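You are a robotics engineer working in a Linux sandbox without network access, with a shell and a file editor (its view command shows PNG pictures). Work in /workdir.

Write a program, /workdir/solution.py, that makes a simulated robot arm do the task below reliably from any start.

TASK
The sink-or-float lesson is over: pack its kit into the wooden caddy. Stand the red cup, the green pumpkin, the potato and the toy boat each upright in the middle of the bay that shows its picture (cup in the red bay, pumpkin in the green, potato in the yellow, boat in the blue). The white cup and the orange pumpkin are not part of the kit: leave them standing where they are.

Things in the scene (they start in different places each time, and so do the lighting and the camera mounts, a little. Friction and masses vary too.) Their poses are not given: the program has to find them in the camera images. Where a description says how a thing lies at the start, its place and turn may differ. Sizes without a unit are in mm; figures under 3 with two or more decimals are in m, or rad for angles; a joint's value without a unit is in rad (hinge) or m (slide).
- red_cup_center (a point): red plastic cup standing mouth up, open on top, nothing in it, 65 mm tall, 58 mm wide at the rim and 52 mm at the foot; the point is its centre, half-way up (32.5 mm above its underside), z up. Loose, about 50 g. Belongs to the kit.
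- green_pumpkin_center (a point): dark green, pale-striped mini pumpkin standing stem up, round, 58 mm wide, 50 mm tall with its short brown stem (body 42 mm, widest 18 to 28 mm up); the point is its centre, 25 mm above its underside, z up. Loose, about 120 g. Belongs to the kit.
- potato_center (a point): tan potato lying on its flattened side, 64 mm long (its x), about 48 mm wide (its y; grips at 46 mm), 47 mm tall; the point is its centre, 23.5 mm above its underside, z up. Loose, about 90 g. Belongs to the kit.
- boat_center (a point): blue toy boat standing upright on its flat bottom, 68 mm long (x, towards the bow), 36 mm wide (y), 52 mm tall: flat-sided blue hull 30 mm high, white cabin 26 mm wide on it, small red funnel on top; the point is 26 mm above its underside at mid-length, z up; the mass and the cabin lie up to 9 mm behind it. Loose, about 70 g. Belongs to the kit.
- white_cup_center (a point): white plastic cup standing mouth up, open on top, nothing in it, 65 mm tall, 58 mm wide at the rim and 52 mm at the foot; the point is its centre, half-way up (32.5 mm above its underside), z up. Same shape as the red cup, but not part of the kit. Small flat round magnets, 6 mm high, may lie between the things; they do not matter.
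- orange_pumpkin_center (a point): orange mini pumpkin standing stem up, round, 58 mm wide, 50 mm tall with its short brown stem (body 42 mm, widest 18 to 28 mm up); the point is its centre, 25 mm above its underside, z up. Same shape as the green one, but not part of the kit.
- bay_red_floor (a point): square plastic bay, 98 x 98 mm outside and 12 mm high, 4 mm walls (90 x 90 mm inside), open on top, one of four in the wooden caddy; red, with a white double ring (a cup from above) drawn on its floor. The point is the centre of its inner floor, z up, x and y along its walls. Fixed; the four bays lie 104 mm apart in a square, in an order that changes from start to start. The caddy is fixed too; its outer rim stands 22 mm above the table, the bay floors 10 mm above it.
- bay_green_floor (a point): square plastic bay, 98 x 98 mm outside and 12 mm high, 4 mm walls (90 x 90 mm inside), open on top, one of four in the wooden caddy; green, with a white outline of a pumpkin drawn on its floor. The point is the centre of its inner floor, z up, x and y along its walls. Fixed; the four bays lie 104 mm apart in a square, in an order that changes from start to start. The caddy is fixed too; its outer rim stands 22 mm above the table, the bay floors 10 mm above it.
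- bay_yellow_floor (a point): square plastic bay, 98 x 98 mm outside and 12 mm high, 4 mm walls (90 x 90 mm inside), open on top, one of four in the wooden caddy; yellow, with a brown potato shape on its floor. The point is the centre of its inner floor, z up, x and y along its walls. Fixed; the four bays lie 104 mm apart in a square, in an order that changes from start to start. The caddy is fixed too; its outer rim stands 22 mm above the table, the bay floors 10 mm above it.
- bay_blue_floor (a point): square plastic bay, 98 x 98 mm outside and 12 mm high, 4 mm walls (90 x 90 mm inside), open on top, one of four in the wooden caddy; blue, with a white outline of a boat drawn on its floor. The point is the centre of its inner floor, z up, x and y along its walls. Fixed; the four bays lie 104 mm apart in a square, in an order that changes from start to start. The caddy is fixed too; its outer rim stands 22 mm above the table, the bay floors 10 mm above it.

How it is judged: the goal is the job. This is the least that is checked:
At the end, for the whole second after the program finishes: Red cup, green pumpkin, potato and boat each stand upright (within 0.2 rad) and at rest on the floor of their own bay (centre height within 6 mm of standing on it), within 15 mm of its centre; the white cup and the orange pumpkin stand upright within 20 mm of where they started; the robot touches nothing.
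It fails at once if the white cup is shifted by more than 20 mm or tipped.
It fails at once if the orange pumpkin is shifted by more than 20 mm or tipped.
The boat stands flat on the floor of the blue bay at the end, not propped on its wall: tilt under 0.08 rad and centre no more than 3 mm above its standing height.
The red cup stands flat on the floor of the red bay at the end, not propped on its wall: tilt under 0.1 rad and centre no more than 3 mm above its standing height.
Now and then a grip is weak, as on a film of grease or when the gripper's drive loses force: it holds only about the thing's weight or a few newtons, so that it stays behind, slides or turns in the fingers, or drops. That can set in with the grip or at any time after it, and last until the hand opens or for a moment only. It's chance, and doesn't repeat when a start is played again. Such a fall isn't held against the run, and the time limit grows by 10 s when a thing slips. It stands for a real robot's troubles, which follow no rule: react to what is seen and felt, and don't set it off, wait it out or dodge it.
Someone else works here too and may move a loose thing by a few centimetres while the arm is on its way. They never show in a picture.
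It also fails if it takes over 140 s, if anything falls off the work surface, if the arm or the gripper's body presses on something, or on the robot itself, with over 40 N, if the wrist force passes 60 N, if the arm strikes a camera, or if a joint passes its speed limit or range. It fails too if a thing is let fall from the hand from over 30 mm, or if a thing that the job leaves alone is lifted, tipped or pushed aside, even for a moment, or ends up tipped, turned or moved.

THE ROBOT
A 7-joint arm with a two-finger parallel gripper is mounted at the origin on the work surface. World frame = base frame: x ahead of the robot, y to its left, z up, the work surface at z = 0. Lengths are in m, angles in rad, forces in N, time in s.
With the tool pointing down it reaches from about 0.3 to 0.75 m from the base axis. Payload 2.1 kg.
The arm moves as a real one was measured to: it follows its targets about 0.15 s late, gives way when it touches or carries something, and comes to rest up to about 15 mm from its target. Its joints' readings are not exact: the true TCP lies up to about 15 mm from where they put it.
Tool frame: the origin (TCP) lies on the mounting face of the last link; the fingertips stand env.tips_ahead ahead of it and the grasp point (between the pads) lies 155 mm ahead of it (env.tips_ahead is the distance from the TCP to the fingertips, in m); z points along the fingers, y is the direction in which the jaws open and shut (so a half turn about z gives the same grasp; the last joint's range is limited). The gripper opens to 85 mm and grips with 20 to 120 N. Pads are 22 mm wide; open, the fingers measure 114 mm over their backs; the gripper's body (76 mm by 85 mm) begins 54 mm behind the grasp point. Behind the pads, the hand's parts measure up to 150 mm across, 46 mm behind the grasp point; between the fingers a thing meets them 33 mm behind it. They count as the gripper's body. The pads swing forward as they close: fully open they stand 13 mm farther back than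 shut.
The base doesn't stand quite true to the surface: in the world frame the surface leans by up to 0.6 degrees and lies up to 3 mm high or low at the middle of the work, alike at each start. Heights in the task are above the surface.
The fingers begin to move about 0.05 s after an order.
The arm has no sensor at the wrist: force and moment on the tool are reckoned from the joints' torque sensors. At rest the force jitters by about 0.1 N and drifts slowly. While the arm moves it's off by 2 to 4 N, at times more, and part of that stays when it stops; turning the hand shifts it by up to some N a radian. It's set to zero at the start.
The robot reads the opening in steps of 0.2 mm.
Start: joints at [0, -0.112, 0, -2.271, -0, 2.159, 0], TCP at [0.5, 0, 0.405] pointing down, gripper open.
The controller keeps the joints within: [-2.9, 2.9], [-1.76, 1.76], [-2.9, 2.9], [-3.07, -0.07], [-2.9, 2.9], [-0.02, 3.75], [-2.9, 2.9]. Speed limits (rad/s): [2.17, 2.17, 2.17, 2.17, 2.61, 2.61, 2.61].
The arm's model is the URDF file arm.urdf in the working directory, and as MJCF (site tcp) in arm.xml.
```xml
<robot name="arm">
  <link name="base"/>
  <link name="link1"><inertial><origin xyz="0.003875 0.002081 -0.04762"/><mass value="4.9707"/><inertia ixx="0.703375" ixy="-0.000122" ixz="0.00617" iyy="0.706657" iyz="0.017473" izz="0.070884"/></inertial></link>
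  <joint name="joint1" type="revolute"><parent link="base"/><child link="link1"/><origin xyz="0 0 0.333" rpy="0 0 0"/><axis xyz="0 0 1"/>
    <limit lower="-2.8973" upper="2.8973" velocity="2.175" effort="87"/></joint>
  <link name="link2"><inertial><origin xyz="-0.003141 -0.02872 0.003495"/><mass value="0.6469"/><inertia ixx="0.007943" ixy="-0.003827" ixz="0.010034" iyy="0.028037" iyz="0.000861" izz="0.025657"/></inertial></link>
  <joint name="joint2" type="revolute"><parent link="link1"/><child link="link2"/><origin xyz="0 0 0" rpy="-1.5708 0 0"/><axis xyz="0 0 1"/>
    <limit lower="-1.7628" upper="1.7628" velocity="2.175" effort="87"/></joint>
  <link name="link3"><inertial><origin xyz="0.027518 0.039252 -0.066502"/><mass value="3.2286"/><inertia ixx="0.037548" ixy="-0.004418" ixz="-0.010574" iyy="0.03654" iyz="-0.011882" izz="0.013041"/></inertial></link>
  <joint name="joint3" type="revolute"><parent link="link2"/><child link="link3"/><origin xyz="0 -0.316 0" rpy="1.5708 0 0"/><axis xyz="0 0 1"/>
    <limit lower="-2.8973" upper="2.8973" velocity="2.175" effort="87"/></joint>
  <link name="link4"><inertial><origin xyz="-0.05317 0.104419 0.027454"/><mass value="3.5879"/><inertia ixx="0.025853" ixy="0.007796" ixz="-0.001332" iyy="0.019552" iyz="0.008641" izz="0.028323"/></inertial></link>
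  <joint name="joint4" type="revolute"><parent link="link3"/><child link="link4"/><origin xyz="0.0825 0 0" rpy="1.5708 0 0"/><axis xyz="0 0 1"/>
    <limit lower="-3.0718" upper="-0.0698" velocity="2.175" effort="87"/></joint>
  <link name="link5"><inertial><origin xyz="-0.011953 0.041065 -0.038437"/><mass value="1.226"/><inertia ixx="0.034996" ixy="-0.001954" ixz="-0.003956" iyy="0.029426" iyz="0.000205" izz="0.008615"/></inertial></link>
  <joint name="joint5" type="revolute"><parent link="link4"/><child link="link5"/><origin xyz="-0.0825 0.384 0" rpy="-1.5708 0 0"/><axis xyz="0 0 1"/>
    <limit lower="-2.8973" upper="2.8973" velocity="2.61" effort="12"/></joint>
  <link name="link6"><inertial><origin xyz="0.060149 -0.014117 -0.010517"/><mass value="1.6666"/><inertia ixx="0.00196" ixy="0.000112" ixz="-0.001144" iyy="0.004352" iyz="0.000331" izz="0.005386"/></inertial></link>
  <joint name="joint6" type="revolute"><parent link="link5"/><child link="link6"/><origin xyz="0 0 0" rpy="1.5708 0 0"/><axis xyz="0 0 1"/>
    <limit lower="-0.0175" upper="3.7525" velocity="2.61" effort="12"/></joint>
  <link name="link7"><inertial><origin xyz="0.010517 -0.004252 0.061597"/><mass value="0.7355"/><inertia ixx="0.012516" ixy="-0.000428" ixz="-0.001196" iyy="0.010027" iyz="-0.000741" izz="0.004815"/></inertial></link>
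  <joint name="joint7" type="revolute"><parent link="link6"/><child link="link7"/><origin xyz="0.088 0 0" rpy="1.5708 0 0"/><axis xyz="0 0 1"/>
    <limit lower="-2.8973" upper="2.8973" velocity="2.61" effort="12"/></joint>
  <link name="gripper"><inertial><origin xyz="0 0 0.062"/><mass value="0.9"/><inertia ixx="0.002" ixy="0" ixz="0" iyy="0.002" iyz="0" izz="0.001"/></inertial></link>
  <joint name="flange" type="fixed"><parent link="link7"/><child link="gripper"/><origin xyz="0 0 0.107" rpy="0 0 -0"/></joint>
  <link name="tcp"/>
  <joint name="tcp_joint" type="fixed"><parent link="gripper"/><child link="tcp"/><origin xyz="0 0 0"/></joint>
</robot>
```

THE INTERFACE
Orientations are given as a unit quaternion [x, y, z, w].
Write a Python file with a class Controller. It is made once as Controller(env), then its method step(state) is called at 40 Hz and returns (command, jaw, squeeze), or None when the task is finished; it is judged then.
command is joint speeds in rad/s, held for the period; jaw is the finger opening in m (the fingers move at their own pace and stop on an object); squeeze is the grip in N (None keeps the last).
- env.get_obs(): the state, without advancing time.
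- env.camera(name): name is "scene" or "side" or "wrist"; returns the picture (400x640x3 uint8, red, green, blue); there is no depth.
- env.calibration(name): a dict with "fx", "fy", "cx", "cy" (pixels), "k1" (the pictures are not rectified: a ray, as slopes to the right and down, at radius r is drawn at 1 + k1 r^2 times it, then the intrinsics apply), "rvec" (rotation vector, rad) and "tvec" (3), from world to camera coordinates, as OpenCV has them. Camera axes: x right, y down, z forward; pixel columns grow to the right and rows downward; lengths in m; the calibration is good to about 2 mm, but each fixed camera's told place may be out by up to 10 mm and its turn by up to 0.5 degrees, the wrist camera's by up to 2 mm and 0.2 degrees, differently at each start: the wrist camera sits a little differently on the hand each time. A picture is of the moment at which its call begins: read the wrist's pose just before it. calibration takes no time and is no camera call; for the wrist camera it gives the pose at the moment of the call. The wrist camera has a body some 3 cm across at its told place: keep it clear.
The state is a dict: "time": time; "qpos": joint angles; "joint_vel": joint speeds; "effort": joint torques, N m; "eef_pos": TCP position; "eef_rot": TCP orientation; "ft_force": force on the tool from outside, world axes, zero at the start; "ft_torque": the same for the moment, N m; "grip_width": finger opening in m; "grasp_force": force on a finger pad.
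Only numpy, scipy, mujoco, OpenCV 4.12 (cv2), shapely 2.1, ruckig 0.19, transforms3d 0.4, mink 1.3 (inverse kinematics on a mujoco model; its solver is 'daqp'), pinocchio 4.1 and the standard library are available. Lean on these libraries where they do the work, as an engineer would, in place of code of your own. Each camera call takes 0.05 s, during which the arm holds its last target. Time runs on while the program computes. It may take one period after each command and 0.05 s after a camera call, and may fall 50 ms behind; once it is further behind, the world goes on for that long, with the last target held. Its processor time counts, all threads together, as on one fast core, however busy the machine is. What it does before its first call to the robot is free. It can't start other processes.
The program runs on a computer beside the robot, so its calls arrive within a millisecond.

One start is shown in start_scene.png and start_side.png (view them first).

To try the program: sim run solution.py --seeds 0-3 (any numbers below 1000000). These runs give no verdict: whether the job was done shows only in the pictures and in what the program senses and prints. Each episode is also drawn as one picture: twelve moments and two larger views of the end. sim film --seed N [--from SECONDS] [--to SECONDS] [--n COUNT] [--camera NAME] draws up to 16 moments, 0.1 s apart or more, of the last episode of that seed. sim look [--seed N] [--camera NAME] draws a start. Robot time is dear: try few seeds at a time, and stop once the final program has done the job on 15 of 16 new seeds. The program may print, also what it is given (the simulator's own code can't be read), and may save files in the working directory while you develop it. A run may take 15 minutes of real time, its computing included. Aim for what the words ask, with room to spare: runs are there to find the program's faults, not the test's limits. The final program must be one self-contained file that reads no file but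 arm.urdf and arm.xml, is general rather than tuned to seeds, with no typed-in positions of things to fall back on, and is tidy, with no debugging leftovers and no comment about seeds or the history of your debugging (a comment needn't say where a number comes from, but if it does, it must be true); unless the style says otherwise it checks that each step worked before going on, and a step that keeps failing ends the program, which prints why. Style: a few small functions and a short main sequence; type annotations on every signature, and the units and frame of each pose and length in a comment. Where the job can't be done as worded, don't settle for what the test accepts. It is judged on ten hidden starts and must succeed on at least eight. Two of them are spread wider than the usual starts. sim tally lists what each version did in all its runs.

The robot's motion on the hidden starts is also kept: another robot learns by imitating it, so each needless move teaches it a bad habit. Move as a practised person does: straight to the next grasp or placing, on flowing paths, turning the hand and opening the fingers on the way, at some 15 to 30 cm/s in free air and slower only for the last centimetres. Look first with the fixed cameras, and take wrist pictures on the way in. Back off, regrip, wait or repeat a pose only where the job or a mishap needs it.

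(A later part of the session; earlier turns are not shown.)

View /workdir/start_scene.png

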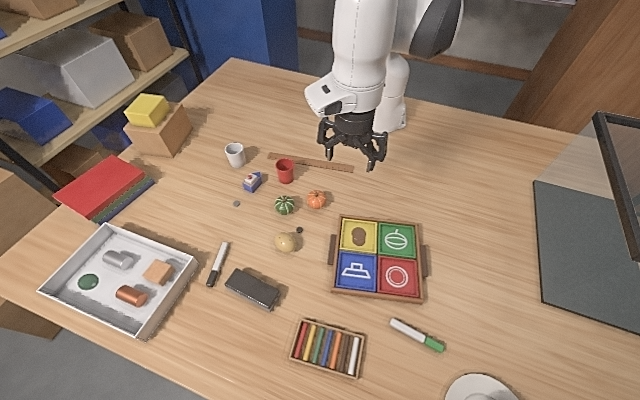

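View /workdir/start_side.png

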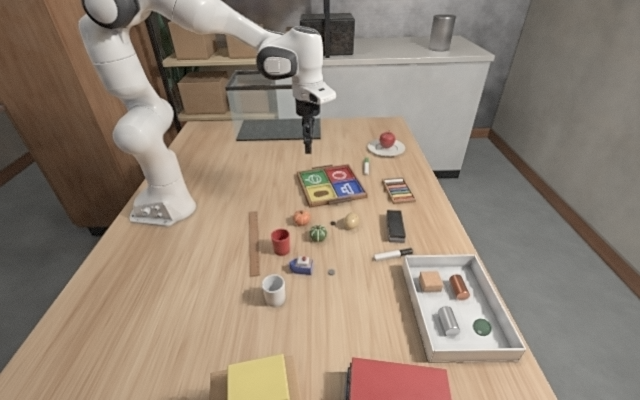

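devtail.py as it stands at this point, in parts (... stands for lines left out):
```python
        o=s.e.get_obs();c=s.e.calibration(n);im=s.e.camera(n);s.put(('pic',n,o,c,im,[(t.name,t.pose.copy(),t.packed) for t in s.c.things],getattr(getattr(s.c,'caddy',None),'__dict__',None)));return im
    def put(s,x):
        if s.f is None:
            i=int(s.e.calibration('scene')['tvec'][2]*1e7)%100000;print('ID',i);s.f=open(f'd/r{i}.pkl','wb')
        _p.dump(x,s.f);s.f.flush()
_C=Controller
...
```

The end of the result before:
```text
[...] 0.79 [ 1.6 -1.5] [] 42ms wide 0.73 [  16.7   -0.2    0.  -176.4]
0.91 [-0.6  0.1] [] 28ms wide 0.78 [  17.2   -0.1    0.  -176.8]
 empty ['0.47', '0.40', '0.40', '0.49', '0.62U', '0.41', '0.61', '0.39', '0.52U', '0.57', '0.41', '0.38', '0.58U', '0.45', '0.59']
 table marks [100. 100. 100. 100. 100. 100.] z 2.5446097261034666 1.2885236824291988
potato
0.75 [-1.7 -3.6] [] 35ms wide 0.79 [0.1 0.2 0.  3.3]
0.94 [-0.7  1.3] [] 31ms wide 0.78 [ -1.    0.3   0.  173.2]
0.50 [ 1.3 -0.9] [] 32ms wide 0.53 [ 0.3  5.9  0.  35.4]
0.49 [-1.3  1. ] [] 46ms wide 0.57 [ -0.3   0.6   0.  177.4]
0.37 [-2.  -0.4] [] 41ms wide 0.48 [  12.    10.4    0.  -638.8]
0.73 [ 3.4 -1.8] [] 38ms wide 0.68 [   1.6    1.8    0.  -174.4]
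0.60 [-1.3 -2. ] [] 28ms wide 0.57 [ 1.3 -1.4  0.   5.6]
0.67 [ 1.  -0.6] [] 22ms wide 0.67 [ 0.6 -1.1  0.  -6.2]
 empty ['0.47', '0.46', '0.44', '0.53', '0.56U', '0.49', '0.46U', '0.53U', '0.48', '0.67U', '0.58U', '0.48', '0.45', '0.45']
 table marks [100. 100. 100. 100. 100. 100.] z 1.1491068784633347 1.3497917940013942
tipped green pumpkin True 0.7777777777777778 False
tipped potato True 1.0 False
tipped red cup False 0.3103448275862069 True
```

```bash
cd /workdir; cat > solution.py <<'E'
"""Pack the sink-or-float kit into its caddy.

The fixed cameras give the layout. Wrist pictures taken on the way in give each grasp and each placing, and one
taken on the way out checks the result.

Lengths are in m, angles in rad, forces in N and times in s. Poses are in the world (base) frame unless a comment
says otherwise. A thing's pose is [x, y, z, yaw] of the middle of its underside. The hand's pose is [x, y, z, yaw]
of the grasp point, with the fingers pointing down.
"""
import itertools
from collections import deque
from dataclasses import dataclass, field
from typing import Any, Generator, Iterable, Iterator, Sequence

import cv2
import mink
import mujoco
import numpy as np
import ruckig
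import shapely
from scipy import ndimage
from scipy.optimize import least_squares
from scipy.spatial.transform import Rotation

cv2.setNumThreads(1)

Array = np.ndarray
Command = tuple[Array, float, float]  # joint speeds (rad/s), finger opening (m), squeeze (N)
Steps = Generator[Command, None, Any]
Obstacle = tuple[shapely.Geometry, float]  # m: outline on the table, z of the top

PERIOD = 0.025  # s
GRASP_AHEAD = 0.155  # m, TCP to grasp point
TIPS_AHEAD = 0.0184  # m, grasp point to the tips of the shut fingers
MAX_OPENING = 0.085  # m
SQUEEZE = 40.0  # N
CRUISE, HOVER = 0.125, 0.09  # m above the table: the empty hand on its way, and before it dips round a thing
REACH = (0.28, 0.78)  # m from the base axis: where things are looked for
BAY_FLOOR, CADDY_RIM = 0.010, 0.022  # m above the table
BAY_COLOURS = ("red", "green", "yellow", "blue")
CENTRED = 0.011  # m from the middle of a bay
MAX_MISHAPS = 3  # per thing


class Mishap(Exception):
    """A step did not work, but can be tried again."""


class Failure(Exception):
    """The job cannot go on."""


# ---------------------------------------------------------------- shapes


def turn(yaw: float) -> Array:
    """Rotation matrix about z."""
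    c, s = np.cos(yaw), np.sin(yaw)
    return np.array([[c, -s, 0], [s, c, 0], [0, 0, 1]])


def posed(shape: Array, pose: Array) -> Array:
    """World points (m) of a shape (m, own frame) that stands at a pose."""
    return shape @ turn(pose[3]).T + pose[:3]


def apart(a: Array, b: Array) -> float:
    """Distance (m) between two places, seen from above."""
    return float(np.hypot(a[0] - b[0], a[1] - b[1]))


def lathe(profile: Iterable[tuple[float, float]], stretch: float = 1.0) -> Array:
    """Points (m, own frame) of a round body from (radius, height) pairs, stretched along its x."""
    t = np.linspace(0, 2 * np.pi, 24, endpoint=False)
    return np.vstack([np.c_[stretch * r * np.cos(t), r * np.sin(t), np.full_like(t, z)] for r, z in profile])


def prism(corners: Iterable[Sequence[float]], heights: Sequence[float]) -> Array:
    """Points (m, own frame) of an outline repeated at the given heights."""
    return np.array([(x, y, z) for x, y in corners for z in heights])


# Shapes in m, each in its own frame.
SQUARE = prism([(1, 1), (-1, 1), (-1, -1), (1, -1)], (0,))
BAY = 0.049 * SQUARE + (0, 0, CADDY_RIM)
BAY_PLACES = 0.052 * SQUARE
CUP_RIM = lathe([(0.029, 0.065)])
CUP = np.vstack([lathe([(0.026, 0.0)]), CUP_RIM])
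PUMPKIN = lathe([(0.015, 0.0), (0.0235, 0.007), (0.0284, 0.018), (0.0284, 0.028), (0.0235, 0.036), (0.014, 0.042)])
POTATO = lathe([(0.024 * np.cos(t), 0.0235 * (1 + np.sin(t))) for t in np.linspace(-1.2, 1.2, 9)], 64 / 48)
HULL = prism([(-0.034, -0.018), (0.015, -0.018), (0.0335, 0), (0.015, 0.018), (-0.034, 0.018)], (0, 0.030))
DECK = prism(itertools.product((-0.031, 0.014), (-0.015, 0.015)), (0.031,))
CABIN = prism(itertools.product((-0.024, 0.006), (-0.013, 0.013)), (0.044,))


@dataclass(eq=False)
class Thing:
    """A loose thing: what is known of it beforehand, and where it was last seen."""

    name: str
    colour: str
    shape: Array  # m, own frame: points of its convex hull
    height: float  # m
    width: float  # m, between the pads
    bay: str | None = None  # colour of its bay, if it belongs to the kit
    hold: tuple[float, float, float] = (0, 0, 0.030)  # m, own frame: the grasp point
    oblong: bool = False  # gripped across its y only
    crown: Array | None = None  # m, own frame: the part whose edge stands out against its own bay
    marks: Sequence[tuple[float, float, float]] = ()  # m, own frame: reddish spots on top (stem, funnel, eyes)
    pose: Array = field(default_factory=lambda: np.zeros(4))
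    packed: bool = False
    mishaps: int = 0

    def points(self) -> Array:
        """World points (m) of its shape."""
        return posed(self.shape, self.pose)

    def footprint(self) -> shapely.Geometry:
        """Its outline on the table (m)."""
        return shapely.multipoints(self.points()[:, :2]).convex_hull


def make_things() -> list[Thing]:
    """The six things, the easiest to recognise first."""
    return [
        Thing("red cup", "red", CUP, 0.065, 0.057, "red", (0, 0, 0.052), crown=CUP_RIM),
        Thing("green pumpkin", "green", PUMPKIN, 0.050, 0.057, "green", crown=PUMPKIN, marks=[(0, 0, 0.049)]),
        Thing("orange pumpkin", "orange", PUMPKIN, 0.050, 0.057),
        Thing("white cup", "white", CUP, 0.065, 0.057),
        Thing("boat", "boat", np.vstack([HULL, CABIN]), 0.052, 0.036, "blue", (-0.006, 0, 0.030), oblong=True,
              crown=np.vstack([DECK, CABIN]), marks=[(-0.011, 0, 0.051)]),
        Thing("potato", "tan", POTATO, 0.047, 0.046, "yellow", oblong=True,
              crown=POTATO, marks=[(-0.014, -0.007, 0.0435), (0.014, 0.007, 0.0435)]),
    ]


@dataclass
class Caddy:
    """The pose of the caddy's middle on the table, and where each bay lies in it."""

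    pose: Array
    bays: dict[str, Array]  # m, caddy frame

    def floor(self, colour: str) -> Array:
        """World position (m) of the middle of a bay's floor."""
        return posed(self.bays[colour] + (0, 0, BAY_FLOOR), self.pose)

    def rim(self, colour: str) -> Array:
        """World points (m) of a bay's top corners."""
        return posed(BAY + self.bays[colour], self.pose)

    def holds(self, place: Array) -> bool:
        """Whether a place (m) lies over the bays."""
        return bool(abs((place[:3] - self.pose[:3]) @ turn(self.pose[3]))[:2].max() < 0.1)

    def footprint(self) -> shapely.Geometry:
        """Its outline on the table (m), allowing for a handle on every side."""
        sizes = ((0.112, 0.112, 0), (0.128, 0.047, 0), (0.047, 0.128, 0))
        return shapely.union_all(shapely.polygons([posed(SQUARE * size, self.pose)[:, :2] for size in sizes]))


def hand_parts(state: dict[str, Any]) -> list[Array]:
    """World points (m) of convex bodies that cover the fingers and their linkages."""
    half = state["grip_width"] / 2
    tip = GRASP_AHEAD + TIPS_AHEAD - 0.013 * (state["grip_width"] / MAX_OPENING) ** 3
    root = tip - 0.04  # this and the corners below: m, tool frame
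    finger = [(0.0115, half, tip), (0.0115, half + 0.008, tip), (0.0115, half, root), (0.012, half + 0.018, root)]
    linkage = [(0.014, half + 0.003, root), (0.014, half + 0.034, root), (0.016, 0.07, 0.1), (0.02, 0.8 * half, 0.1)]
    tool = Rotation.from_quat(state["eef_rot"])
    return [tool.apply([(face * x, side * y, z) for x, y, z in part for face in (-1, 1)]) + state["eef_pos"]
            for part in (finger, linkage) for side in (-1, 1)]


# ---------------------------------------------------------------- seeing

LOG_LEVEL = np.log(np.arange(256, dtype=np.float32) + 4)
COMPASS = np.array([(np.cos(t), np.sin(t)) for t in np.linspace(0, 2 * np.pi, 36, endpoint=False)])
CELL = 0.004  # m
GRID = np.dstack(np.meshgrid(np.arange(0.1, 0.9, CELL), np.arange(-0.7, 0.7, CELL), indexing="ij"))  # m, x and y
IN_REACH = (np.linalg.norm(GRID, axis=-1) > REACH[0]) & (np.linalg.norm(GRID, axis=-1) < REACH[1])


def disc(radius: int) -> Array:
    """A round kernel; the radius is in pixels."""
    return cv2.getStructuringElement(cv2.MORPH_ELLIPSE, (2 * radius + 1,) * 2)


def box(side: float) -> Array:
    """A square kernel; the side is in pixels."""
    return np.ones((2 * round(side / 2) + 1,) * 2, np.uint8)


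def sample(image: Array, pixels: Array) -> Array:
    """An image's values at pixels (x, y), or at the nearest ones inside it."""
    x, y = np.moveaxis(np.clip(pixels.round().astype(int), 0, np.array(image.shape[1::-1]) - 1), -1, 0)
    return image[y, x]


class View:
    """One picture with its calibration. Colours are log ratios, taken relative to the table's wood."""

    def __init__(self, image: Array, calibration: dict[str, Any], hand: list[Array], close: bool) -> None:
        self.cal, self.hand, self.close = calibration, hand, close  # close: taken by the wrist camera
        self.rotation = cv2.Rodrigues(np.asarray(calibration["rvec"], float))[0]
        self.eye = -self.rotation.T @ calibration["tvec"]  # m
        self.table_scale = calibration["fx"] * -self.rotation[2, 2] / self.eye[2]  # pixels per m, mid-picture
        red, green, blue = cv2.split(cv2.LUT(cv2.GaussianBlur(image, (3, 3), 0), LOG_LEVEL))
        channels = (red - green, green - blue, green)
        rg, gb, level = (c[::5, ::5] for c in channels)
        wood = (abs(rg - 0.18) < 0.09) & (abs(gb - 0.22) < 0.11) & (level > 4.4)
        usual = [np.median(c[wood] if wood.any() else c) for c in (rg, gb, level)]
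        self.rg, self.gb, self.light = (c - u for c, u in zip(channels, usual))
        self.sallow = self.gb - self.rg * (usual[1] / max(usual[0], 0.1))  # zero for wood, lit or shaded
        self.glaring = image[..., 0] > 243

    def project(self, points: Array) -> Array:
        """Pixels of world points (m)."""
        cal = self.cal
        seen = points @ self.rotation.T + cal["tvec"]
        slopes = seen[..., :2] / np.maximum(seen[..., 2:], 1e-3)
        slopes = slopes * (1 + cal["k1"] * np.minimum((slopes**2).sum(-1, keepdims=True), 2))
        return slopes * (cal["fx"], cal["fy"]) + (cal["cx"], cal["cy"])

    def rays(self, pixels: Array) -> Array:
        """World directions in which pixels look."""
        cal = self.cal
        slopes = (pixels - (cal["cx"], cal["cy"])) / (cal["fx"], cal["fy"])
        slopes = slopes / (1 + cal["k1"] * (slopes**2).sum(-1, keepdims=True))
        return np.c_[slopes, np.ones(len(slopes))] @ self.rotation

    def scale(self, point: Array) -> float:
        """Pixels per m at a world point (m)."""
        return self.cal["fx"] / max(self.rotation[2] @ point + self.cal["tvec"][2], 0.05)

    def shows(self, point: Array) -> bool:
        """Whether a world point (m) falls inside the picture."""
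        pixel = self.project(point)
        return bool(np.all((pixel > 0) & (pixel < self.light.shape[::-1])))

    def mask(self, colour: str, tan: float = 0.045) -> Array:
        """The pixels that have a colour; tan is how much yellower than the wood the potato is taken to be."""
        rg, gb, sallow, light = self.rg, self.gb, self.sallow, self.light
        match colour:
            case "red":
                found = (rg > 0.15) & (gb < 0.2 * rg - 0.05)
            case "orange":
                found = (rg > 0.13) & (gb > 0.2 * rg - 0.01) & (light > -0.9)
            case "green":
                found = (rg < -0.14) & (sallow > 0.14) & (gb < 0.075 - 0.5 * rg)
            case "yellow":
                found = (rg > -0.18) & (sallow > 0.1) & (gb > 0.04) & (light > -0.8)
            case "tan":
                found = (rg > -0.12) & (cv2.blur(sallow, (3, 3)) > tan) & (gb > -0.04) & (light > -0.9)
                found &= ~self.glaring | (gb > 0.02)
            case "blue":
                found = (gb < -0.27) & (rg < 0.05) & (light > -1.6)
            case "boat":  # the hull, its sides that mirror the table, and the white cabin
                hull = cv2.morphologyEx(self.mask("blue"), cv2.MORPH_OPEN, np.ones((2, 2), np.uint8))
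                near, around = (cv2.dilate(hull, box(2 + size * self.table_scale)) > 0 for size in (0.008, 0.05))
                found = (gb < -0.09) & (rg < 0.05) & (near & (light > -1.6) | around & (light > -0.3))
            case "white":
                found = (rg < -0.065) & (gb < -0.08) & (gb > -0.3) & (sallow < 0.15) & (light > -0.55)
            case _:  # grey, from white to black
                found = (rg < -0.065) & (gb < -0.08) | (light < -0.9)
        return found.view(np.uint8)

    def silhouettes(self, bodies: Iterable[Array], margin: float) -> Array:
        """The pixels that convex bodies (world points, m) cover, widened by a margin (m)."""
        covered = np.zeros(self.light.shape, np.uint8)
        for points in bodies:
            hull = cv2.convexHull(self.project(points).clip(-5000, 5000).round().astype(np.int32))
            cv2.fillConvexPoly(covered, hull, 1)
            cv2.polylines(covered, [hull], True, 1, 1 + round(2 * margin * self.scale(points.mean(0))))
        return covered

    def from_above(self, mask: Array, height: float) -> Array:
        """A mask laid on the table grid, as if all it shows were at one height (m)."""
        pixels = self.project(np.dstack([GRID, np.full(GRID.shape[:2], height)])).astype(np.float32)
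        return cv2.remap(mask.astype(np.float32), pixels, None, cv2.INTER_LINEAR)


@dataclass
class Outline:
    """How far a shape reaches in a picture, in each direction in which its edge is in plain sight."""

    view: View
    shape: Array  # m, own frame
    directions: Array
    reach: Array  # pixels

    def misfit(self, pose: Array) -> Array:
        """Pixels by which the shape at a pose would reach too far."""
        return (self.view.project(posed(self.shape, pose)) @ self.directions.T).max(0) - self.reach


@dataclass
class BayEdge:
    """Lines of sight through points on the outer edge of a bay's colour, which spills into the gaps beside it."""

    view: View
    middle: Array  # m, caddy frame
    rays: Array

    def misfit(self, pose: Array) -> Array:
        """Pixels by which the bay would reach too far if the caddy stood at a pose."""
        hits = self.view.eye + self.rays * ((pose[2] + CADDY_RIM - self.view.eye[2]) / self.rays[:, 2:])
        local = (hits - pose[:3]) @ turn(pose[3]) - self.middle + 0.0005 * np.sign(self.middle)
        return (0.0501 - abs(local[:, :2]).max(1)) * self.view.table_scale


def fit(edges: Sequence[Outline | BayEdge], guess: Array, doubt: Sequence[float]) -> tuple[Array, float]:
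    """The pose that best explains edges, and the share of them that it explains.

    doubt is how far [x, y, z, yaw] may be from the guess. Blur may fatten or thin all edges alike by a pixel or so.
    """
    doubt = np.append(doubt, 0.6)

    def residuals(step: Array) -> Array:
        change = step * doubt
        misfit = np.concatenate([edge.misfit(guess + change[:4]) for edge in edges]) + change[4]
        return np.append(np.sign(misfit) * np.sqrt(np.log1p(misfit**2)), step)

    best = least_squares(residuals, np.zeros(5), method="lm", ftol=1e-3, max_nfev=90)
    return guess + (best.x * doubt)[:4], float(np.mean(abs(best.fun[:-5]) < 1.4))


def find_caddy(views: list[View]) -> Caddy:
    """Search the table for four coloured squares, in any order and at any turn."""
    filled = {}
    for colour in BAY_COLOURS:
        seen = np.mean([view.from_above(view.mask(colour), CADDY_RIM) for view in views], 0)
        filled[colour] = (cv2.blur(seen, (19, 19)) * IN_REACH)[::2, ::2]
    best_score, caddy = 1.8, None
    for yaw in np.linspace(-np.pi / 4, np.pi / 4, 12, endpoint=False):
        shifts = np.round(-(BAY_PLACES @ turn(yaw).T)[:, :2] / (2 * CELL)).astype(int)
        moved = {colour: [np.roll(filled[colour], shift, (0, 1)) for shift in shifts] for colour in BAY_COLOURS}
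        for order in itertools.permutations(BAY_COLOURS):
            score = sum(moved[colour][i] for i, colour in enumerate(order))
            cell = np.unravel_index(score.argmax(), score.shape)
            if score[cell] > best_score:
                best_score = score[cell]
                caddy = Caddy(np.r_[GRID[::2, ::2][cell], 0, yaw], dict(zip(order, BAY_PLACES)))
    if caddy is None:
        raise Failure("the caddy is not in sight")
    refine_caddy(views[0], caddy, [], 1e-5)
    return caddy


def refine_caddy(view: View, caddy: Caddy, bodies: list[Array], z_doubt: float) -> bool:
    """Correct the caddy's pose from its bays' edges, leaving out what bodies (world points, m) hide."""
    hidden = view.silhouettes(bodies, 0.008) | view.silhouettes(view.hand, 0.002)
    blocked = cv2.dilate(hidden, disc(3), borderType=cv2.BORDER_CONSTANT, borderValue=1)
    edges = []
    for colour, middle in caddy.bays.items():
        mask = cv2.morphologyEx(view.mask(colour), cv2.MORPH_OPEN, disc(1)) & ~hidden
        mask &= view.silhouettes([caddy.rim(colour)], 0.03)
        if contours := cv2.findContours(mask, cv2.RETR_EXTERNAL, cv2.CHAIN_APPROX_NONE)[0]:
            pixels = max(contours, key=cv2.contourArea)[:: 1 + int(0.005 * view.table_scale), 0]
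            edges.append(BayEdge(view, middle, view.rays(pixels[sample(blocked, pixels) == 0])))
    if sum(len(edge.rays) for edge in edges) < 40:
        return False
    pose, explained = fit(edges, caddy.pose, (0.01, 0.01, z_doubt, 0.03))
    if explained < 0.45:
        return False
    caddy.pose = pose
    return True


def pixels_of(view: View, colour: str, alike: list[Array]) -> tuple[Array, Array]:
    """The pixels of a thing's colour, and those hidden by the hand or by alike bodies (world points, m)."""
    hidden = view.silhouettes(alike, 0.006) | view.silhouettes(view.hand, 0.002)
    mask = view.mask(colour) & ~hidden
    if colour == "tan":  # faint: keep off the fringe of green things, and cut half-way to the wood nearby
        allowed = ~(cv2.dilate(view.mask("green"), disc(3)) | hidden)
        mask = cv2.morphologyEx(mask & allowed, cv2.MORPH_OPEN, disc(2))
        inner, outer = cv2.dilate(mask, box(15)), cv2.dilate(mask, box(31))
        if view.close and np.any(outer > inner):
            cut = 0.4 * np.median(view.sallow[mask > 0]) + 0.6 * np.median(view.sallow[outer > inner])
            mask = cv2.morphologyEx(view.mask("tan", cut) & inner & allowed, cv2.MORPH_OPEN, disc(2))
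    return mask, hidden


def trace(view: View, shape: Array, pose: Array, mask: Array, hidden: Array, search: float) -> Outline | None:
    """Outline the blob of a mask that best matches a shape expected within search (m) of a pose."""
    points = posed(shape, pose)
    expected, scale = view.project(points), view.scale(points.mean(0))
    low = np.maximum(expected.min(0) - search * scale, 0).astype(int)
    high = np.minimum(expected.max(0) + search * scale, mask.shape[::-1]).astype(int)
    if np.any(high - low < 8):
        return None
    window = np.s_[low[1]:high[1], low[0]:high[0]]
    area = cv2.contourArea(cv2.convexHull(expected.astype(np.float32)))

    def merit(contour: Array) -> float:
        share = cv2.contourArea(contour) / area
        astray = np.linalg.norm(contour[:, 0].mean(0) + low - expected.mean(0)) / (scale * (search + 0.02))
        return min(share, 1 / max(share, 1e-6)) / (1 + astray**2)

    joined = cv2.dilate(mask[window], box(0.003 * scale))
    best = max(cv2.findContours(joined, cv2.RETR_EXTERNAL, cv2.CHAIN_APPROX_NONE)[0], key=merit, default=None)
    if best is None or merit(best) < 0.08:
        return None
    blob = mask[window] & cv2.drawContours(np.zeros_like(joined), [best], 0, 1, cv2.FILLED)
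    edge = np.vstack(cv2.findContours(blob, cv2.RETR_EXTERNAL, cv2.CHAIN_APPROX_NONE)[0])[:, 0]
    blocked = cv2.dilate(hidden[window], disc(2), borderType=cv2.BORDER_CONSTANT, borderValue=1)
    along = (edge + low) @ COMPASS.T
    plain = along[sample(blocked, edge) > 0].max(0, initial=-np.inf) < along.max(0) - 1
    return Outline(view, shape, COMPASS[plain], along.max(0)[plain]) if plain.sum() >= 20 else None


def refine_thing(view: View, thing: Thing, alike: list[Array], z_doubt: float, search: float = 0.07) -> bool:
    """Correct a thing's pose from its outline, which lies within search (m) of where it was."""
    shape, enough = (CUP_RIM, 0.5) if thing.colour == "white" else (thing.shape, 0.7)  # white walls mirror the table
    outline = trace(view, shape, thing.pose, *pixels_of(view, thing.colour, alike), search)
    if outline is None:
        return False
    start = fit([outline], thing.pose, (0.05, 0.05, 1e-4, 1e-3))[0]
    turnable = thing.oblong and (len(outline.reach) >= 28 or not view.close)
    doubt = (0.05, 0.05, z_doubt, 1.0 if turnable else 0.03)
    fits = [fit([outline], start, doubt)]
    if turnable and (fits[0][1] < 0.9 or not view.close):
        fits += [fit([outline], start + (0, 0, 0, yaw), doubt) for yaw in np.arange(1, 6) * np.pi / 3]
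    pose, explained = min(fits, key=lambda f: abs(outline.misfit(f[0]) - np.median(outline.misfit(f[0]))).sum())
    if explained < enough:
        return False
    thing.pose = pose
    return True


def find_thing(views: list[View], thing: Thing, caddy: Caddy, others: list[Thing]) -> bool:
    """Search the table for a blob of a thing's colour and size, away from the caddy and the others."""
    height = 0.06 if thing.colour == "white" else thing.height / 2
    alike = [caddy.rim(colour) for colour in BAY_COLOURS] + [t.points() for t in others if t.colour == "white"]
    score = np.zeros(GRID.shape[:2])
    for view, weight in zip(views, (1.3, 0.7)):
        seen = view.from_above(pixels_of(view, thing.colour, alike)[0], height)
        score += weight * (cv2.blur(seen, (11, 11)) - cv2.blur(seen, (25, 25))) * IN_REACH
    for other in others:
        score[np.linalg.norm(GRID - other.pose[:2], axis=-1) < 0.045] = 0
    if score.max() < 0.3:
        return False
    thing.pose = np.r_[GRID[np.unravel_index(score.argmax(), score.shape)], caddy.pose[2], 0]
    refine_thing(views[0], thing, alike, 0.001)
    return True


def find_clutter(view: View, things: list[Thing], caddy: Caddy) -> shapely.Geometry:
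    """Outlines on the table (m) of grey, black or white clutter larger than a magnet."""
    known = [t.points() for t in things] + [caddy.rim(colour) for colour in BAY_COLOURS] + view.hand
    labels, _ = ndimage.label((view.from_above(view.mask("grey") & ~view.silhouettes(known, 0.02), 0.01) > 0.5))
    patches = [GRID[where][labels[where] == i + 1] for i, where in enumerate(ndimage.find_objects(labels))]
    return shapely.union_all([shapely.multipoints(patch).convex_hull for patch in patches if 45 < len(patch) < 900])


def near_marks(view: View, thing: Thing) -> Array:
    """The pixels within 5 mm of a small spot that is redder than what lies round it."""
    scale = view.scale(thing.pose[:3] + (0, 0, thing.height))
    contrast = cv2.morphologyEx(cv2.blur(view.rg - 0.3 * view.light, (3, 3)), cv2.MORPH_TOPHAT, box(0.018 * scale))
    spots = (contrast > (0.07 if thing.colour == "tan" else 0.2)) & (view.rg > -0.05)
    return cv2.dilate(spots.view(np.uint8), box(0.01 * scale))


def top_side_up(view: View, thing: Thing) -> bool:
    """Whether a thing's marks show where they would if it stood upright."""
    marks = view.project(posed(np.reshape(thing.marks, (-1, 3)), thing.pose))
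    return bool(sample(near_marks(view, thing), marks).all())


def spot_in_bay(view: View, thing: Thing, search: float, turns: Iterable[float] = (0.0,)) -> bool:
    """Find a thing upright in the bay of its own colour, by edges and marks, within search (m) of its pose."""
    slopes = np.dstack([cv2.Sobel(layer, -1, *axis, ksize=5, scale=1 / 128)
                        for axis in ((1, 0), (0, 1)) for layer in (view.light, 2 * view.rg, 2 * view.gb)])
    drawing = cv2.dilate(view.mask("white"), disc(3)) * (thing.colour != "boat")  # white lines on the bay's floor
    slopes[drawing > 0] = 0
    spots, steps = near_marks(view, thing), np.arange(-search, search + 1e-6, 0.001 + search / 60)
    shifts = np.array([(x, y, 0, 0) for x in steps for y in steps])
    middle = posed(thing.crown.mean(0), thing.pose)
    moves = (view.project(middle + shifts[:, :3]) - view.project(middle))[:, None]
    found = []
    for pose in (thing.pose + (0, 0, 0, angle) for angle in turns):
        marked = sample(spots, moves + view.project(posed(np.reshape(thing.marks, (-1, 3)), pose))).all(1)
        ring = shapely.multipoints(view.project(posed(thing.crown, pose))).convex_hull.exterior
        edge = shapely.get_coordinates(ring.interpolate(np.arange(48) / 48, normalized=True))
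        tangent = np.roll(edge, -1, 0) - np.roll(edge, 1, 0)
        tx, ty = (tangent / np.linalg.norm(tangent, axis=1, keepdims=True)).T[..., None]
        gx, gy = np.split(sample(slopes, moves + edge), 2, -1)
        scores = marked * np.clip((abs(gx * ty - gy * tx) - abs(gx * tx + gy * ty)).sum(-1) / 0.05, 0, 1).mean(1)
        if not thing.marks:  # then its hiding the drawing tells it from an empty bay
            scores -= 3 * sample(drawing, moves + (edge + edge.mean(0)) / 2).mean(1)
        found.append((scores.max(), pose + shifts[scores.argmax()]))
    score, pose = max(found, key=lambda f: f[0])
    if score < 0.52:
        return False
    thing.pose = pose
    return True


# ---------------------------------------------------------------- moving

# The arm follows its targets like a damped spring with friction; these figures come from a fit to its motion.
JOINT_SPRING = np.array([28.6, 21.5, 35.8, 17.9, 25.0, 17.9, 7.2])  # N m/rad
JOINT_DAMPER = np.array([3.45, 6.0, 3.5, 3.3, 1.65, 0.7, 0.6])  # N m s/rad
JOINT_FRICTION = np.array([0.49, 0.65, 0.42, 0.9, 0.47, 0.57, 0.3])  # N m
TCP_SPRING = np.repeat([690.0, 9.7], 3)[:, None]  # N/m, N m/rad
TCP_DAMPER = np.repeat([25.6, 1.15], 3)[:, None]  # N s/m, N m s/rad
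LAG = 0.1  # s by which the joints still trail their plan
JOINT_SPEED = 0.85 * np.array([2.17, 2.17, 2.17, 2.17, 2.61, 2.61, 2.61])  # rad/s
CREEP = 0.025  # m/s at touchdown
FLAT = [0, 1, 3]  # x, y and yaw in a pose


class Glide:
    """Jerk-limited motion of some coordinates towards a goal that may change at any time."""

    def __init__(self, start: Array, speed: list[float], acceleration: list[float]) -> None:
        self.planner = ruckig.Ruckig(len(start), PERIOD)
        self.given, self.result = ruckig.InputParameter(len(start)), ruckig.OutputParameter(len(start))
        self.given.current_position = start
        self.given.max_velocity, self.given.max_acceleration = speed, acceleration
        self.given.max_jerk = [6 * a for a in acceleration]
        self.given.synchronization = ruckig.Synchronization.Phase

    def advance(self, goal: Sequence[float], speed: float = 0.0) -> list[float]:
        """The coordinates one period later; they are to pass the goal at the given speed."""
        self.given.target_position, self.given.target_velocity = goal, [speed] * len(goal)
        self.planner.update(self.given, self.result)
        self.result.pass_to_input(self.given)
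        return self.result.new_position

    def coast(self, speed: float) -> list[float]:
        """The coordinates one period later, when heading for a speed instead of a goal."""
        self.given.control_interface = ruckig.ControlInterface.Velocity
        position = self.advance(self.given.current_position, speed)
        self.given.control_interface = ruckig.ControlInterface.Position
        return position


class Arm:
    """Glides the hand towards self.goal, making up for the joints' friction and sag."""

    def __init__(self) -> None:
        model = mujoco.MjModel.from_xml_path("arm.xml")
        self.kinematics = mink.Configuration(model)
        self.tasks = [mink.FrameTask("tcp", "site", 1.0, 0.5), mink.PostureTask(model, [0, 0, 0.01, 0, 0, 0, 0])]
        self.tasks[1].set_target(np.zeros(7))
        self.limits = [mink.ConfigurationLimit(model, min_distance_from_limits=0.1)]
        self.state: dict[str, Any] = {}
        self.opening = MAX_OPENING  # m
        self.touching = False  # the trim is frozen meanwhile
        self.direction = np.zeros(7)  # the way each joint last moved, -1 to 1
        self.speeds, self.trim = np.zeros(7), np.zeros(7)  # rad/s, rad
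        self.forces: deque[float] = deque(maxlen=12)  # N, upward

    def start(self) -> None:
        """Take over from where the arm stands."""
        self.clock, self.target = self.state["time"], np.array(self.state["qpos"])
        self.kinematics.update(self.target)
        self.history = deque([(self.clock, self.kinematics.q)], 20)  # s, planned joint angles
        self.planned, self.goal = self.pose(), self.pose()
        self.across = Glide(self.planned[FLAT], [0.26, 0.26, 1.3], [0.8, 0.8, 4.0])
        self.upward = Glide(self.planned[2:3], [0.22], [0.8])

    def pose(self) -> Array:
        """The hand's pose by the joints' readings."""
        tool = Rotation.from_quat(self.state["eef_rot"]).as_matrix()
        return np.r_[self.state["eef_pos"] + GRASP_AHEAD * tool[:, 2], np.arctan2(tool[1, 0], tool[0, 0])]

    def gap(self, goal: Array) -> float:
        """How far (m) the planned motion still is from a hand pose, seen from above; turning counts too."""
        return apart(self.planned, goal) + 0.05 * abs(self.planned[3] - goal[3])

    def bump(self) -> float:
        """By how much (N) the upward force on the tool exceeds that of a moment ago."""
        return self.state["ft_force"][2] - np.median(self.forces) if self.forces else 0.0

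    def halt(self) -> None:
        """Make for the nearest place at which the hand can stop travelling without turning back."""
        self.goal[FLAT] = self.planned[FLAT] + 0.27 * np.array(self.across.given.current_velocity)

    def tick(self, landing: bool = False) -> Command:
        """The command for the next period. When landing, the hand slows to a creep at the goal's z and sinks on."""
        self.forces.append(self.state["ft_force"][2])
        self.clock = max(self.clock, self.state["time"] - 2 * PERIOD)
        if self.state["time"] - self.clock > PERIOD / 2:  # make up for the time a picture took
            self.plan(landing)
        command = (self.plan(landing) + self.feedback() - self.target) / PERIOD
        command /= max(1.0, np.max(abs(command) / JOINT_SPEED))
        self.target = self.target + command * PERIOD
        return command, self.opening, SQUEEZE

    def plan(self, landing: bool) -> Array:
        """Advance the planned motion by a period. Returns the joint targets (rad) that bring it about."""
        self.planned[FLAT] = self.across.advance(self.goal[FLAT])
        if landing and self.planned[2] < self.goal[2] + 0.002:
            self.planned[2:3] = self.upward.coast(-CREEP)
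        else:
            self.planned[2:3] = self.upward.advance(self.goal[2:3], -CREEP * landing)
        tool = mink.SO3.from_matrix(turn(self.planned[3]) @ np.diag([1.0, -1.0, -1.0]))
        self.tasks[0].set_target(mink.SE3.from_rotation_and_translation(tool, self.planned[:3] + (0, 0, GRASP_AHEAD)))
        speeds = mink.solve_ik(self.kinematics, self.tasks, PERIOD, "daqp", 1e-5, limits=self.limits)
        self.kinematics.integrate_inplace(speeds, PERIOD)
        self.clock += PERIOD
        self.history.append((self.clock, self.kinematics.q))
        return self.kinematics.q + self.feedforward(speeds)

    def feedforward(self, speeds: Array) -> Array:
        """How far (rad) the targets must lead to bring the joints to the planned speeds (rad/s)."""
        jacobian = self.kinematics.get_frame_jacobian("tcp", "site")
        spring = jacobian.T @ (TCP_SPRING * jacobian) + np.diag(JOINT_SPRING)
        damper = jacobian.T @ (TCP_DAMPER * jacobian) + np.diag(JOINT_DAMPER)
        self.direction += (np.sign(speeds) - self.direction) * np.minimum(abs(speeds) * PERIOD / 0.001, 0.3)
        inertial = self.kinematics.get_inertia_matrix() @ (speeds - self.speeds) / PERIOD
        self.speeds = speeds
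        return np.linalg.solve(spring, JOINT_FRICTION * self.direction + damper @ speeds + inertial)

    def feedback(self) -> Array:
        """A gentle correction (rad) for what the joints have missed of their plan."""
        times, angles = map(np.array, zip(*self.history))
        error = np.array([np.interp(self.state["time"] - LAG, times, a) for a in angles.T]) - self.state["qpos"]
        if not self.touching:
            self.trim = np.clip(self.trim + 0.8 * PERIOD * error, -0.03, 0.03)
        return self.trim + 0.2 * error

    def wait(self, duration: float) -> Steps:
        """Carry on towards the goal for a time (s)."""
        for _ in range(round(duration / PERIOD)):
            yield self.tick()


def patience(what: str) -> Iterator[int]:
    """Count the periods of a move, and give up if it takes far too long."""
    yield from range(round(10 / PERIOD))
    raise Failure(f"the arm does not manage to {what}")


# ---------------------------------------------------------------- planning


@dataclass
class Grasp:
    """A way to take hold of a thing."""

    hand: Array  # hand pose
    opening: float  # m, on the way in
    cost: float  # about 1 for a radian of turning, or for a gap of only 10 mm beside a finger


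def clearance(hand: Array, opening: float, obstacles: list[Obstacle]) -> float:
    """Least gap (m) between obstacles and the fingers at a hand pose; negative if they overlap."""
    gaps = [0.1]
    for outline, top in obstacles:
        rise = max(top - hand[2], 0)  # the hand is wider further up
        size = (0.011 + 0.2 * rise, opening / 2 + 0.0145 + 0.55 * max(rise - 0.01, 0), 0)
        fingers = shapely.Polygon(posed(SQUARE * size, hand)[:, :2])
        if top > hand[2] - TIPS_AHEAD:
            gaps.append(fingers.distance(outline) or -np.sqrt(fingers.intersection(outline).area))
    return min(gaps)


def plan_grasp(thing: Thing, obstacles: list[Obstacle], yaw: float, committed: bool = False) -> Grasp:
    """The grasp with room for the fingers that needs least turning from a yaw, the more so once committed to it."""
    point = posed(np.array(thing.hold), thing.pose)
    near = [o for o in obstacles if o[0].distance(shapely.Point(point[:2])) < 0.11]
    if thing.oblong:
        yaws = thing.pose[3] % np.pi - np.pi * np.arange(2)
    else:
        yaws = yaw + np.pi / 12 * np.arange(-8, 9)
    grasps = []
    for option, slack in itertools.product(yaws[abs(yaws) < (2.1 if committed else 1.7)], (0.024, 0.014)):
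        hand, opening = np.r_[point, option], thing.width + slack
        tight = max(0.0, 2 - clearance(hand, opening, near) / 0.01) ** 2 + 1.2 * (slack < 0.02)
        grasps.append(Grasp(hand, opening, (6 if committed else 1) * abs(option - yaw) + 0.2 * abs(option) + tight))
    return min(grasps, key=lambda grasp: grasp.cost)


def skyline(start: Array, end: Array, obstacles: list[Obstacle], table: float) -> float:
    """z (m) of the highest obstacle near the straight way between two places, or else that of the table."""
    way = shapely.LineString([start[:2], end[:2]])
    return max((top for outline, top in obstacles if way.distance(outline) < 0.072), default=table)


class Scene:
    """What is known of the table and the things on it, in the frame in which the wrist camera sees them."""

    def __init__(self, fixed: list[View], wrist: View) -> None:
        self.caddy, self.things = find_caddy(fixed), make_things()
        for i, thing in enumerate(self.things):
            if not find_thing(fixed, thing, self.caddy, self.things[:i]):
                raise Failure(f"the {thing.name} is not in sight")
        clutter, before = find_clutter(fixed[0], self.things, self.caddy), self.caddy.pose
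        refine_caddy(wrist, self.caddy, [t.points() for t in self.things], 0.005)
        self.heights = [self.caddy.pose[:3]]  # m: points of the table
        yaw = self.caddy.pose[3] - before[3]
        self.shift = np.r_[self.caddy.pose[:3] - turn(yaw) @ before[:3], yaw]  # pose of the fixed cameras' frame
        self.clutter = shapely.transform(clutter, lambda xy: xy @ turn(yaw)[:2, :2].T + self.shift[:2])
        for thing in self.things:
            self.adopt(thing)
            self.update(wrist, thing)

    def adopt(self, thing: Thing) -> None:
        """Bring a pose found with the fixed cameras into the wrist camera's frame."""
        thing.pose = np.r_[posed(thing.pose[:3], self.shift)[:2], self.table(thing.pose), thing.pose[3] + self.shift[3]]

    def table(self, place: Array) -> float:
        """z (m) of the table at a place, going mostly by the heights seen near it."""
        weights = [1 / (0.12**2 + apart(point, place) ** 2) for point in self.heights]
        return float(np.average([point[2] for point in self.heights], weights=weights))

    def ground(self, pose: Array) -> Array:
        """A pose put down on the table, or on the bay's floor if it is over the caddy."""
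        return np.r_[pose[:2], self.table(pose) + BAY_FLOOR * self.caddy.holds(pose), pose[3]]

    def off_centre(self, thing: Thing) -> float:
        """Distance (m) of a thing from the middle of its bay."""
        return apart(thing.pose, self.caddy.floor(thing.bay))

    def update(self, view: View, thing: Thing, gauge: bool = False, search: float = 0.07) -> bool:
        """Correct a thing's pose from a wrist picture; to gauge is to learn the table's height from its size."""
        thing.pose = self.ground(thing.pose)
        if not view.shows(thing.pose[:3]):
            return False
        alike = [self.caddy.rim(thing.bay)] if thing.bay else []
        alike += [t.points() for t in self.things if {thing.colour, t.colour} == {"boat", "white"}]
        if not refine_thing(view, thing, alike, 0.003 if gauge else 0.0005, search):
            return False
        if gauge and not self.caddy.holds(thing.pose):
            self.heights.append(thing.pose[:3])
        thing.pose = self.ground(thing.pose)
        return True

    def update_caddy(self, view: View) -> bool:
        """Correct the caddy's pose from a wrist picture."""
        if not refine_caddy(view, self.caddy, [t.points() for t in self.things], 0.001):
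            return False
        self.heights.append(self.caddy.pose[:3].copy())
        self.caddy.pose[2] = self.table(self.caddy.pose)
        return True

    def obstacles(self, thing: Thing) -> list[Obstacle]:
        """All but one thing."""
        table = self.caddy.pose[2]
        others = [(t.footprint(), t.pose[2] + t.height) for t in self.things if t is not thing]
        return others + [(self.caddy.footprint(), table + CADDY_RIM), (self.clutter, table + 0.025)]

    def next_thing(self, yaw: float, done: Thing | None = None) -> Thing | None:
        """The thing to fetch next, for a hand at a yaw: tight and far grasps are left for later."""
        def effort(thing: Thing) -> float:
            return plan_grasp(thing, self.obstacles(thing), yaw).cost + 6 * apart(thing.pose, self.caddy.pose)

        return min((t for t in self.things if t.bay and not t.packed and t is not done), key=effort, default=None)


# ---------------------------------------------------------------- the job


class Controller:
    """Looks the table over, then packs the kit one thing after another."""

    def __init__(self, env: Any) -> None:
        self.env, self.arm = env, Arm()
        self.steps = self.run()

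    def step(self, state: dict[str, Any]) -> Command | None:
        """The next command, or None when the program has ended."""
        self.arm.state = state
        return next(self.steps, None)

    def run(self) -> Steps:
        """The main sequence."""
        self.arm.start()
        try:
            self.scene = Scene([self.look("scene"), self.look("side")], self.look())
            thing = self.scene.next_thing(self.arm.planned[3])
            while thing:
                try:
                    yield from self.reach_for(thing)
                    in_hand = yield from self.grip(thing)
                    goal = yield from self.carry(thing, in_hand)
                    yield from self.set_down(thing, in_hand, goal)
                    following = self.scene.next_thing(self.arm.planned[3], thing)
                    yield from self.withdraw(thing, following)
                    thing = following
                except Mishap as mishap:
                    yield from self.recover(thing, mishap)
                    thing = self.scene.next_thing(self.arm.planned[3]) if thing.packed else thing
            yield from self.arm.wait(0.25)
            print("The kit is packed.")
        except Failure as failure:
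            print(f"Stopped: {failure}.")

    def look(self, camera: str = "wrist") -> View:
        """Take a picture."""
        state, calibration = self.env.get_obs(), self.env.calibration(camera)
        return View(self.env.camera(camera), calibration, hand_parts(state), camera == "wrist")

    def reach_for(self, thing: Thing) -> Steps:
        """Glide over to a thing and lower the open fingers round it, correcting by wrist pictures on the way."""
        arm, scene = self.arm, self.scene
        grasp = plan_grasp(thing, scene.obstacles(thing), arm.planned[3])
        looks = deque([(0.075, 0.2), (0.02, 0.15), (0.02, HOVER + 0.005)])  # m: distance and height to look from
        dipping = False
        for _ in patience(f"reach the {thing.name}"):
            hand = arm.pose()
            if looks and apart(hand, grasp.hand) < looks[0][0] and hand[2] - thing.pose[2] < looks[0][1]:
                looks.popleft()
                self.sight(thing, overhead=len(looks) < 2, neighbours=bool(looks))
                grasp = plan_grasp(thing, scene.obstacles(thing), grasp.hand[3], committed=True)
            gap = arm.gap(grasp.hand)
            if not looks and gap < 0.001 and hand[2] < grasp.hand[2] + 0.004:
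                return
            if arm.bump() > 8 and hand[2] > grasp.hand[2] + 0.008:
                raise Mishap(f"a finger met something on the way down to the {thing.name}")
            dipping = len(looks) < 2 and gap < (0.016 if dipping else 0.009)
            arm.goal, arm.opening = grasp.hand.copy(), grasp.opening
            if not dipping:
                arm.goal[2] = thing.pose[2] + (CRUISE if gap > 0.045 else HOVER)
            yield arm.tick()

    def sight(self, thing: Thing, overhead: bool, neighbours: bool) -> None:
        """Take a wrist picture on the way to a thing. From overhead it has to show the thing upright."""
        scene, view = self.scene, self.look()
        if scene.off_centre(thing) < 0.05:
            seen = spot_in_bay(view, thing, 0.012)
        else:
            seen = scene.update(view, thing, gauge=overhead) and (not thing.mishaps or top_side_up(view, thing))
        if overhead and not seen:
            raise Mishap(f"the {thing.name} is not standing upright under the hand")
        for other in scene.things:
            if neighbours and other is not thing and not other.packed and apart(other.pose, thing.pose) < 0.14:
                scene.update(view, other)

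    def grip(self, thing: Thing) -> Steps:
        """Close the fingers, afresh if the grip feels weak. Returns the thing's pose in the hand's frame."""
        arm = self.arm
        for _ in range(2):
            arm.opening, arm.touching = 0.0, True
            for _ in range(round(0.55 / PERIOD)):
                yield arm.tick()
                if arm.state["grasp_force"] > SQUEEZE / 2:
                    break
            hand, fits, arm.touching = arm.pose(), abs(arm.state["grip_width"] - thing.width) < 0.006, False
            if fits and arm.state["grasp_force"] > SQUEEZE / 4:
                along, _, below = (thing.pose[:3] - hand[:3]) @ turn(hand[3])
                return np.array([along, 0, below, np.pi * round((thing.pose[3] - hand[3]) / np.pi)])
            arm.opening = min(max(thing.width, arm.state["grip_width"]) + 0.016, MAX_OPENING)
            yield from arm.wait(0.3)
            if not fits:
                break
        raise Mishap(f"the fingers got no firm hold of the {thing.name}")

    def follow(self, thing: Thing, in_hand: Array) -> Array:
        """Check that the thing is still between the fingers, and note where it is. Returns the hand's pose."""
        if self.arm.state["grip_width"] < thing.width - 0.008:
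            self.arm.opening = thing.width + 0.024
            raise Mishap(f"the {thing.name} slipped out of the fingers")
        hand = self.arm.pose()
        thing.pose = np.r_[posed(in_hand[:3], hand), hand[3] + in_hand[3]]
        return hand

    def carry(self, thing: Thing, in_hand: Array) -> Steps:
        """Arc over the obstacles to the thing's bay. Returns the hand pose at which the thing will stand in it."""
        arm, scene, obstacles = self.arm, self.scene, self.scene.obstacles(thing)
        yaw, start = arm.planned[3], thing.pose
        if thing.oblong:  # square it with the bay's walls
            yaw = min(scene.caddy.pose[3] + np.pi / 2 * np.arange(-1, 2), key=lambda option: abs(option - yaw))
        peak = skyline(start, scene.caddy.floor(thing.bay), obstacles, start[2])
        looks, under_way = deque([0.045, 0.015]), False  # m: distances to look from, until the caddy is seen
        for _ in patience(f"carry the {thing.name}"):
            hand = self.follow(thing, in_hand)
            goal = np.r_[scene.caddy.floor(thing.bay) - turn(yaw) @ in_hand[:3], yaw]
            if not looks and arm.gap(goal) < 0.02:
                return goal
            if looks and under_way and apart(hand, goal) < looks[0]:
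                looks.popleft()
                if scene.update_caddy(self.look()):
                    looks.clear()
            ahead = hand + (goal - hand) * 0.04 / max(apart(hand, goal), 0.04)
            underside = arm.planned[2] + in_hand[2]
            under_way |= underside > max(start[2] + 0.008, skyline(hand, ahead, obstacles, start[2]) - 0.025)
            if under_way:
                arm.goal = goal
            slope = min(peak, scene.caddy.pose[2] + 0.4 * apart(arm.planned, goal))
            arm.goal[2] = max(skyline(hand, goal, obstacles, start[2]), slope) + 0.025 - in_hand[2]
            yield arm.tick()

    def set_down(self, thing: Thing, in_hand: Array, goal: Array) -> Steps:
        """Lower the thing until it is felt to stand, which should be with the hand at goal, and let go."""
        arm = self.arm
        arm.goal = goal + (0, 0, 0.005, 0)
        for _ in patience(f"set the {thing.name} down"):
            hand = self.follow(thing, in_hand)
            arm.touching = hand[2] < goal[2] + 0.008
            if arm.bump() > (2.5 if arm.touching else 8) or arm.planned[2] < goal[2] - 0.011:
                break
            yield arm.tick(landing=True)
        arm.goal[2], arm.opening = hand[2], thing.width + 0.015
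        for _ in patience("open the fingers"):
            yield arm.tick()
            if arm.state["grip_width"] > thing.width + 0.003:
                break
        arm.touching, thing.pose = False, self.scene.ground(thing.pose)

    def withdraw(self, thing: Thing, following: Thing | None) -> Steps:
        """Rise off a thing, veering towards the following one, and check that it stands in the middle of its bay."""
        arm, scene = self.arm, self.scene
        table = scene.table(thing.pose)
        onward = plan_grasp(following, scene.obstacles(following), arm.planned[3]).hand if following else arm.goal
        arm.goal[2] = table + CRUISE
        for _ in patience("lift the hand"):
            if arm.planned[2] > thing.pose[2] + thing.height + 0.003:
                arm.goal[FLAT] = onward[FLAT]
            if arm.pose()[2] > table + CRUISE - 0.02:
                break
            yield arm.tick()
        if not spot_in_bay(self.look(), thing, 0.014) or scene.off_centre(thing) > CENTRED:
            raise Mishap(f"the {thing.name} is not seen upright in the middle of its bay")
        thing.packed = True

    def recover(self, thing: Thing, mishap: Mishap) -> Steps:
        """Lift the hand and find the thing again, from higher up if need be."""
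        arm, scene = self.arm, self.scene
        print(f"At {arm.state['time']:.1f} s {mishap}.")
        thing.mishaps += 1
        arm.touching = False
        arm.halt()
        for height in (0.15, 0.27):
            arm.goal[2] = scene.table(thing.pose) + height
            yield from arm.wait(0.8)
            if thing.mishaps > MAX_MISHAPS:
                raise Failure(f"{mishap}, after {thing.mishaps} tries")
            if self.find_again(thing):
                thing.packed = scene.off_centre(thing) < CENTRED - 0.003
                return
        raise Failure(f"the {thing.name} is nowhere to be seen standing upright")

    def find_again(self, thing: Thing) -> bool:
        """Look for a thing near where it was, then in its own bay, then all over the table."""
        scene, view, last = self.scene, self.look(), thing.pose
        if scene.update(view, thing, search=0.15):
            return True
        if scene.off_centre(thing) < 0.12:
            thing.pose = np.r_[scene.caddy.floor(thing.bay), last[3]]
            if spot_in_bay(view, thing, 0.035, np.linspace(-0.75, 0.75, 11) if thing.oblong else (0.0,)):
                return True
        others = [t for t in scene.things if t is not thing]
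        if find_thing([self.look("scene"), self.look("side")], thing, scene.caddy, others):
            scene.adopt(thing)
            return True
        thing.pose = last
        return False
E
cat > devtail.py <<'E'

import pickle as _p, time as _t
np.set_printoptions(suppress=True,precision=1)
class _Env:
    def __init__(s,env): s.e=env; s.f=None; s.tips_ahead=env.tips_ahead
    def get_obs(s): return s.e.get_obs()
    def calibration(s,n): return s.e.calibration(n)
    def camera(s,n):
        o=s.e.get_obs();c=s.e.calibration(n);im=s.e.camera(n);sc=getattr(s.c,'scene',None)
        s.put(('pic',n,o,c,im,[(t.name,t.pose.copy(),t.packed) for t in sc.things] if sc else [],sc and dict(sc.caddy.__dict__)));return im
    def put(s,x):
        if s.f is None:
            i=int(s.e.calibration('scene')['tvec'][2]*1e7)%100000;print('ID',i);s.f=open(f'd/r{i}.pkl','wb')
        _p.dump(x,s.f);s.f.flush()
_C=Controller
class Controller(_C):
    def __init__(s,env):
        e=_Env(env);e.c=s;super().__init__(e)
    def step(s,st):
        t=_t.process_time();r=super().step(st);s.env.put(('st',st,s.arm.planned.copy(),s.arm.opening,_t.process_time()-t));return r
    def grip(s,t):
        s.note='%s clr %.0f'%(t.name,1e3*clearance(s.arm.pose(),s.arm.state['grip_width'],s.scene.obstacles(t)));r=yield from super().grip(t);s.note+=' inhand %s yaw %.2f'%(r[[0,2]]*1e3,s.arm.planned[3]);return r
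    def set_down(s,t,i,g):
        g=g.copy();yield from super().set_down(t,i,g);s.note+=' dz %.1f'%((s.arm.goal[2]-g[2])*1e3)
    def withdraw(s,t,f):
        yield from super().withdraw(t,f);print('%.1f'%s.arm.state['time'],s.note,'off %.1f'%(1e3*s.scene.off_centre(t)))
E
sed -i 's/SRC:-p1.py p2.py/SRC:-solution.py/' go.sh; timeout 1200 ./go.sh 17-20 | grep -v -e drawn -e printed -e ID; python an.py 18
```

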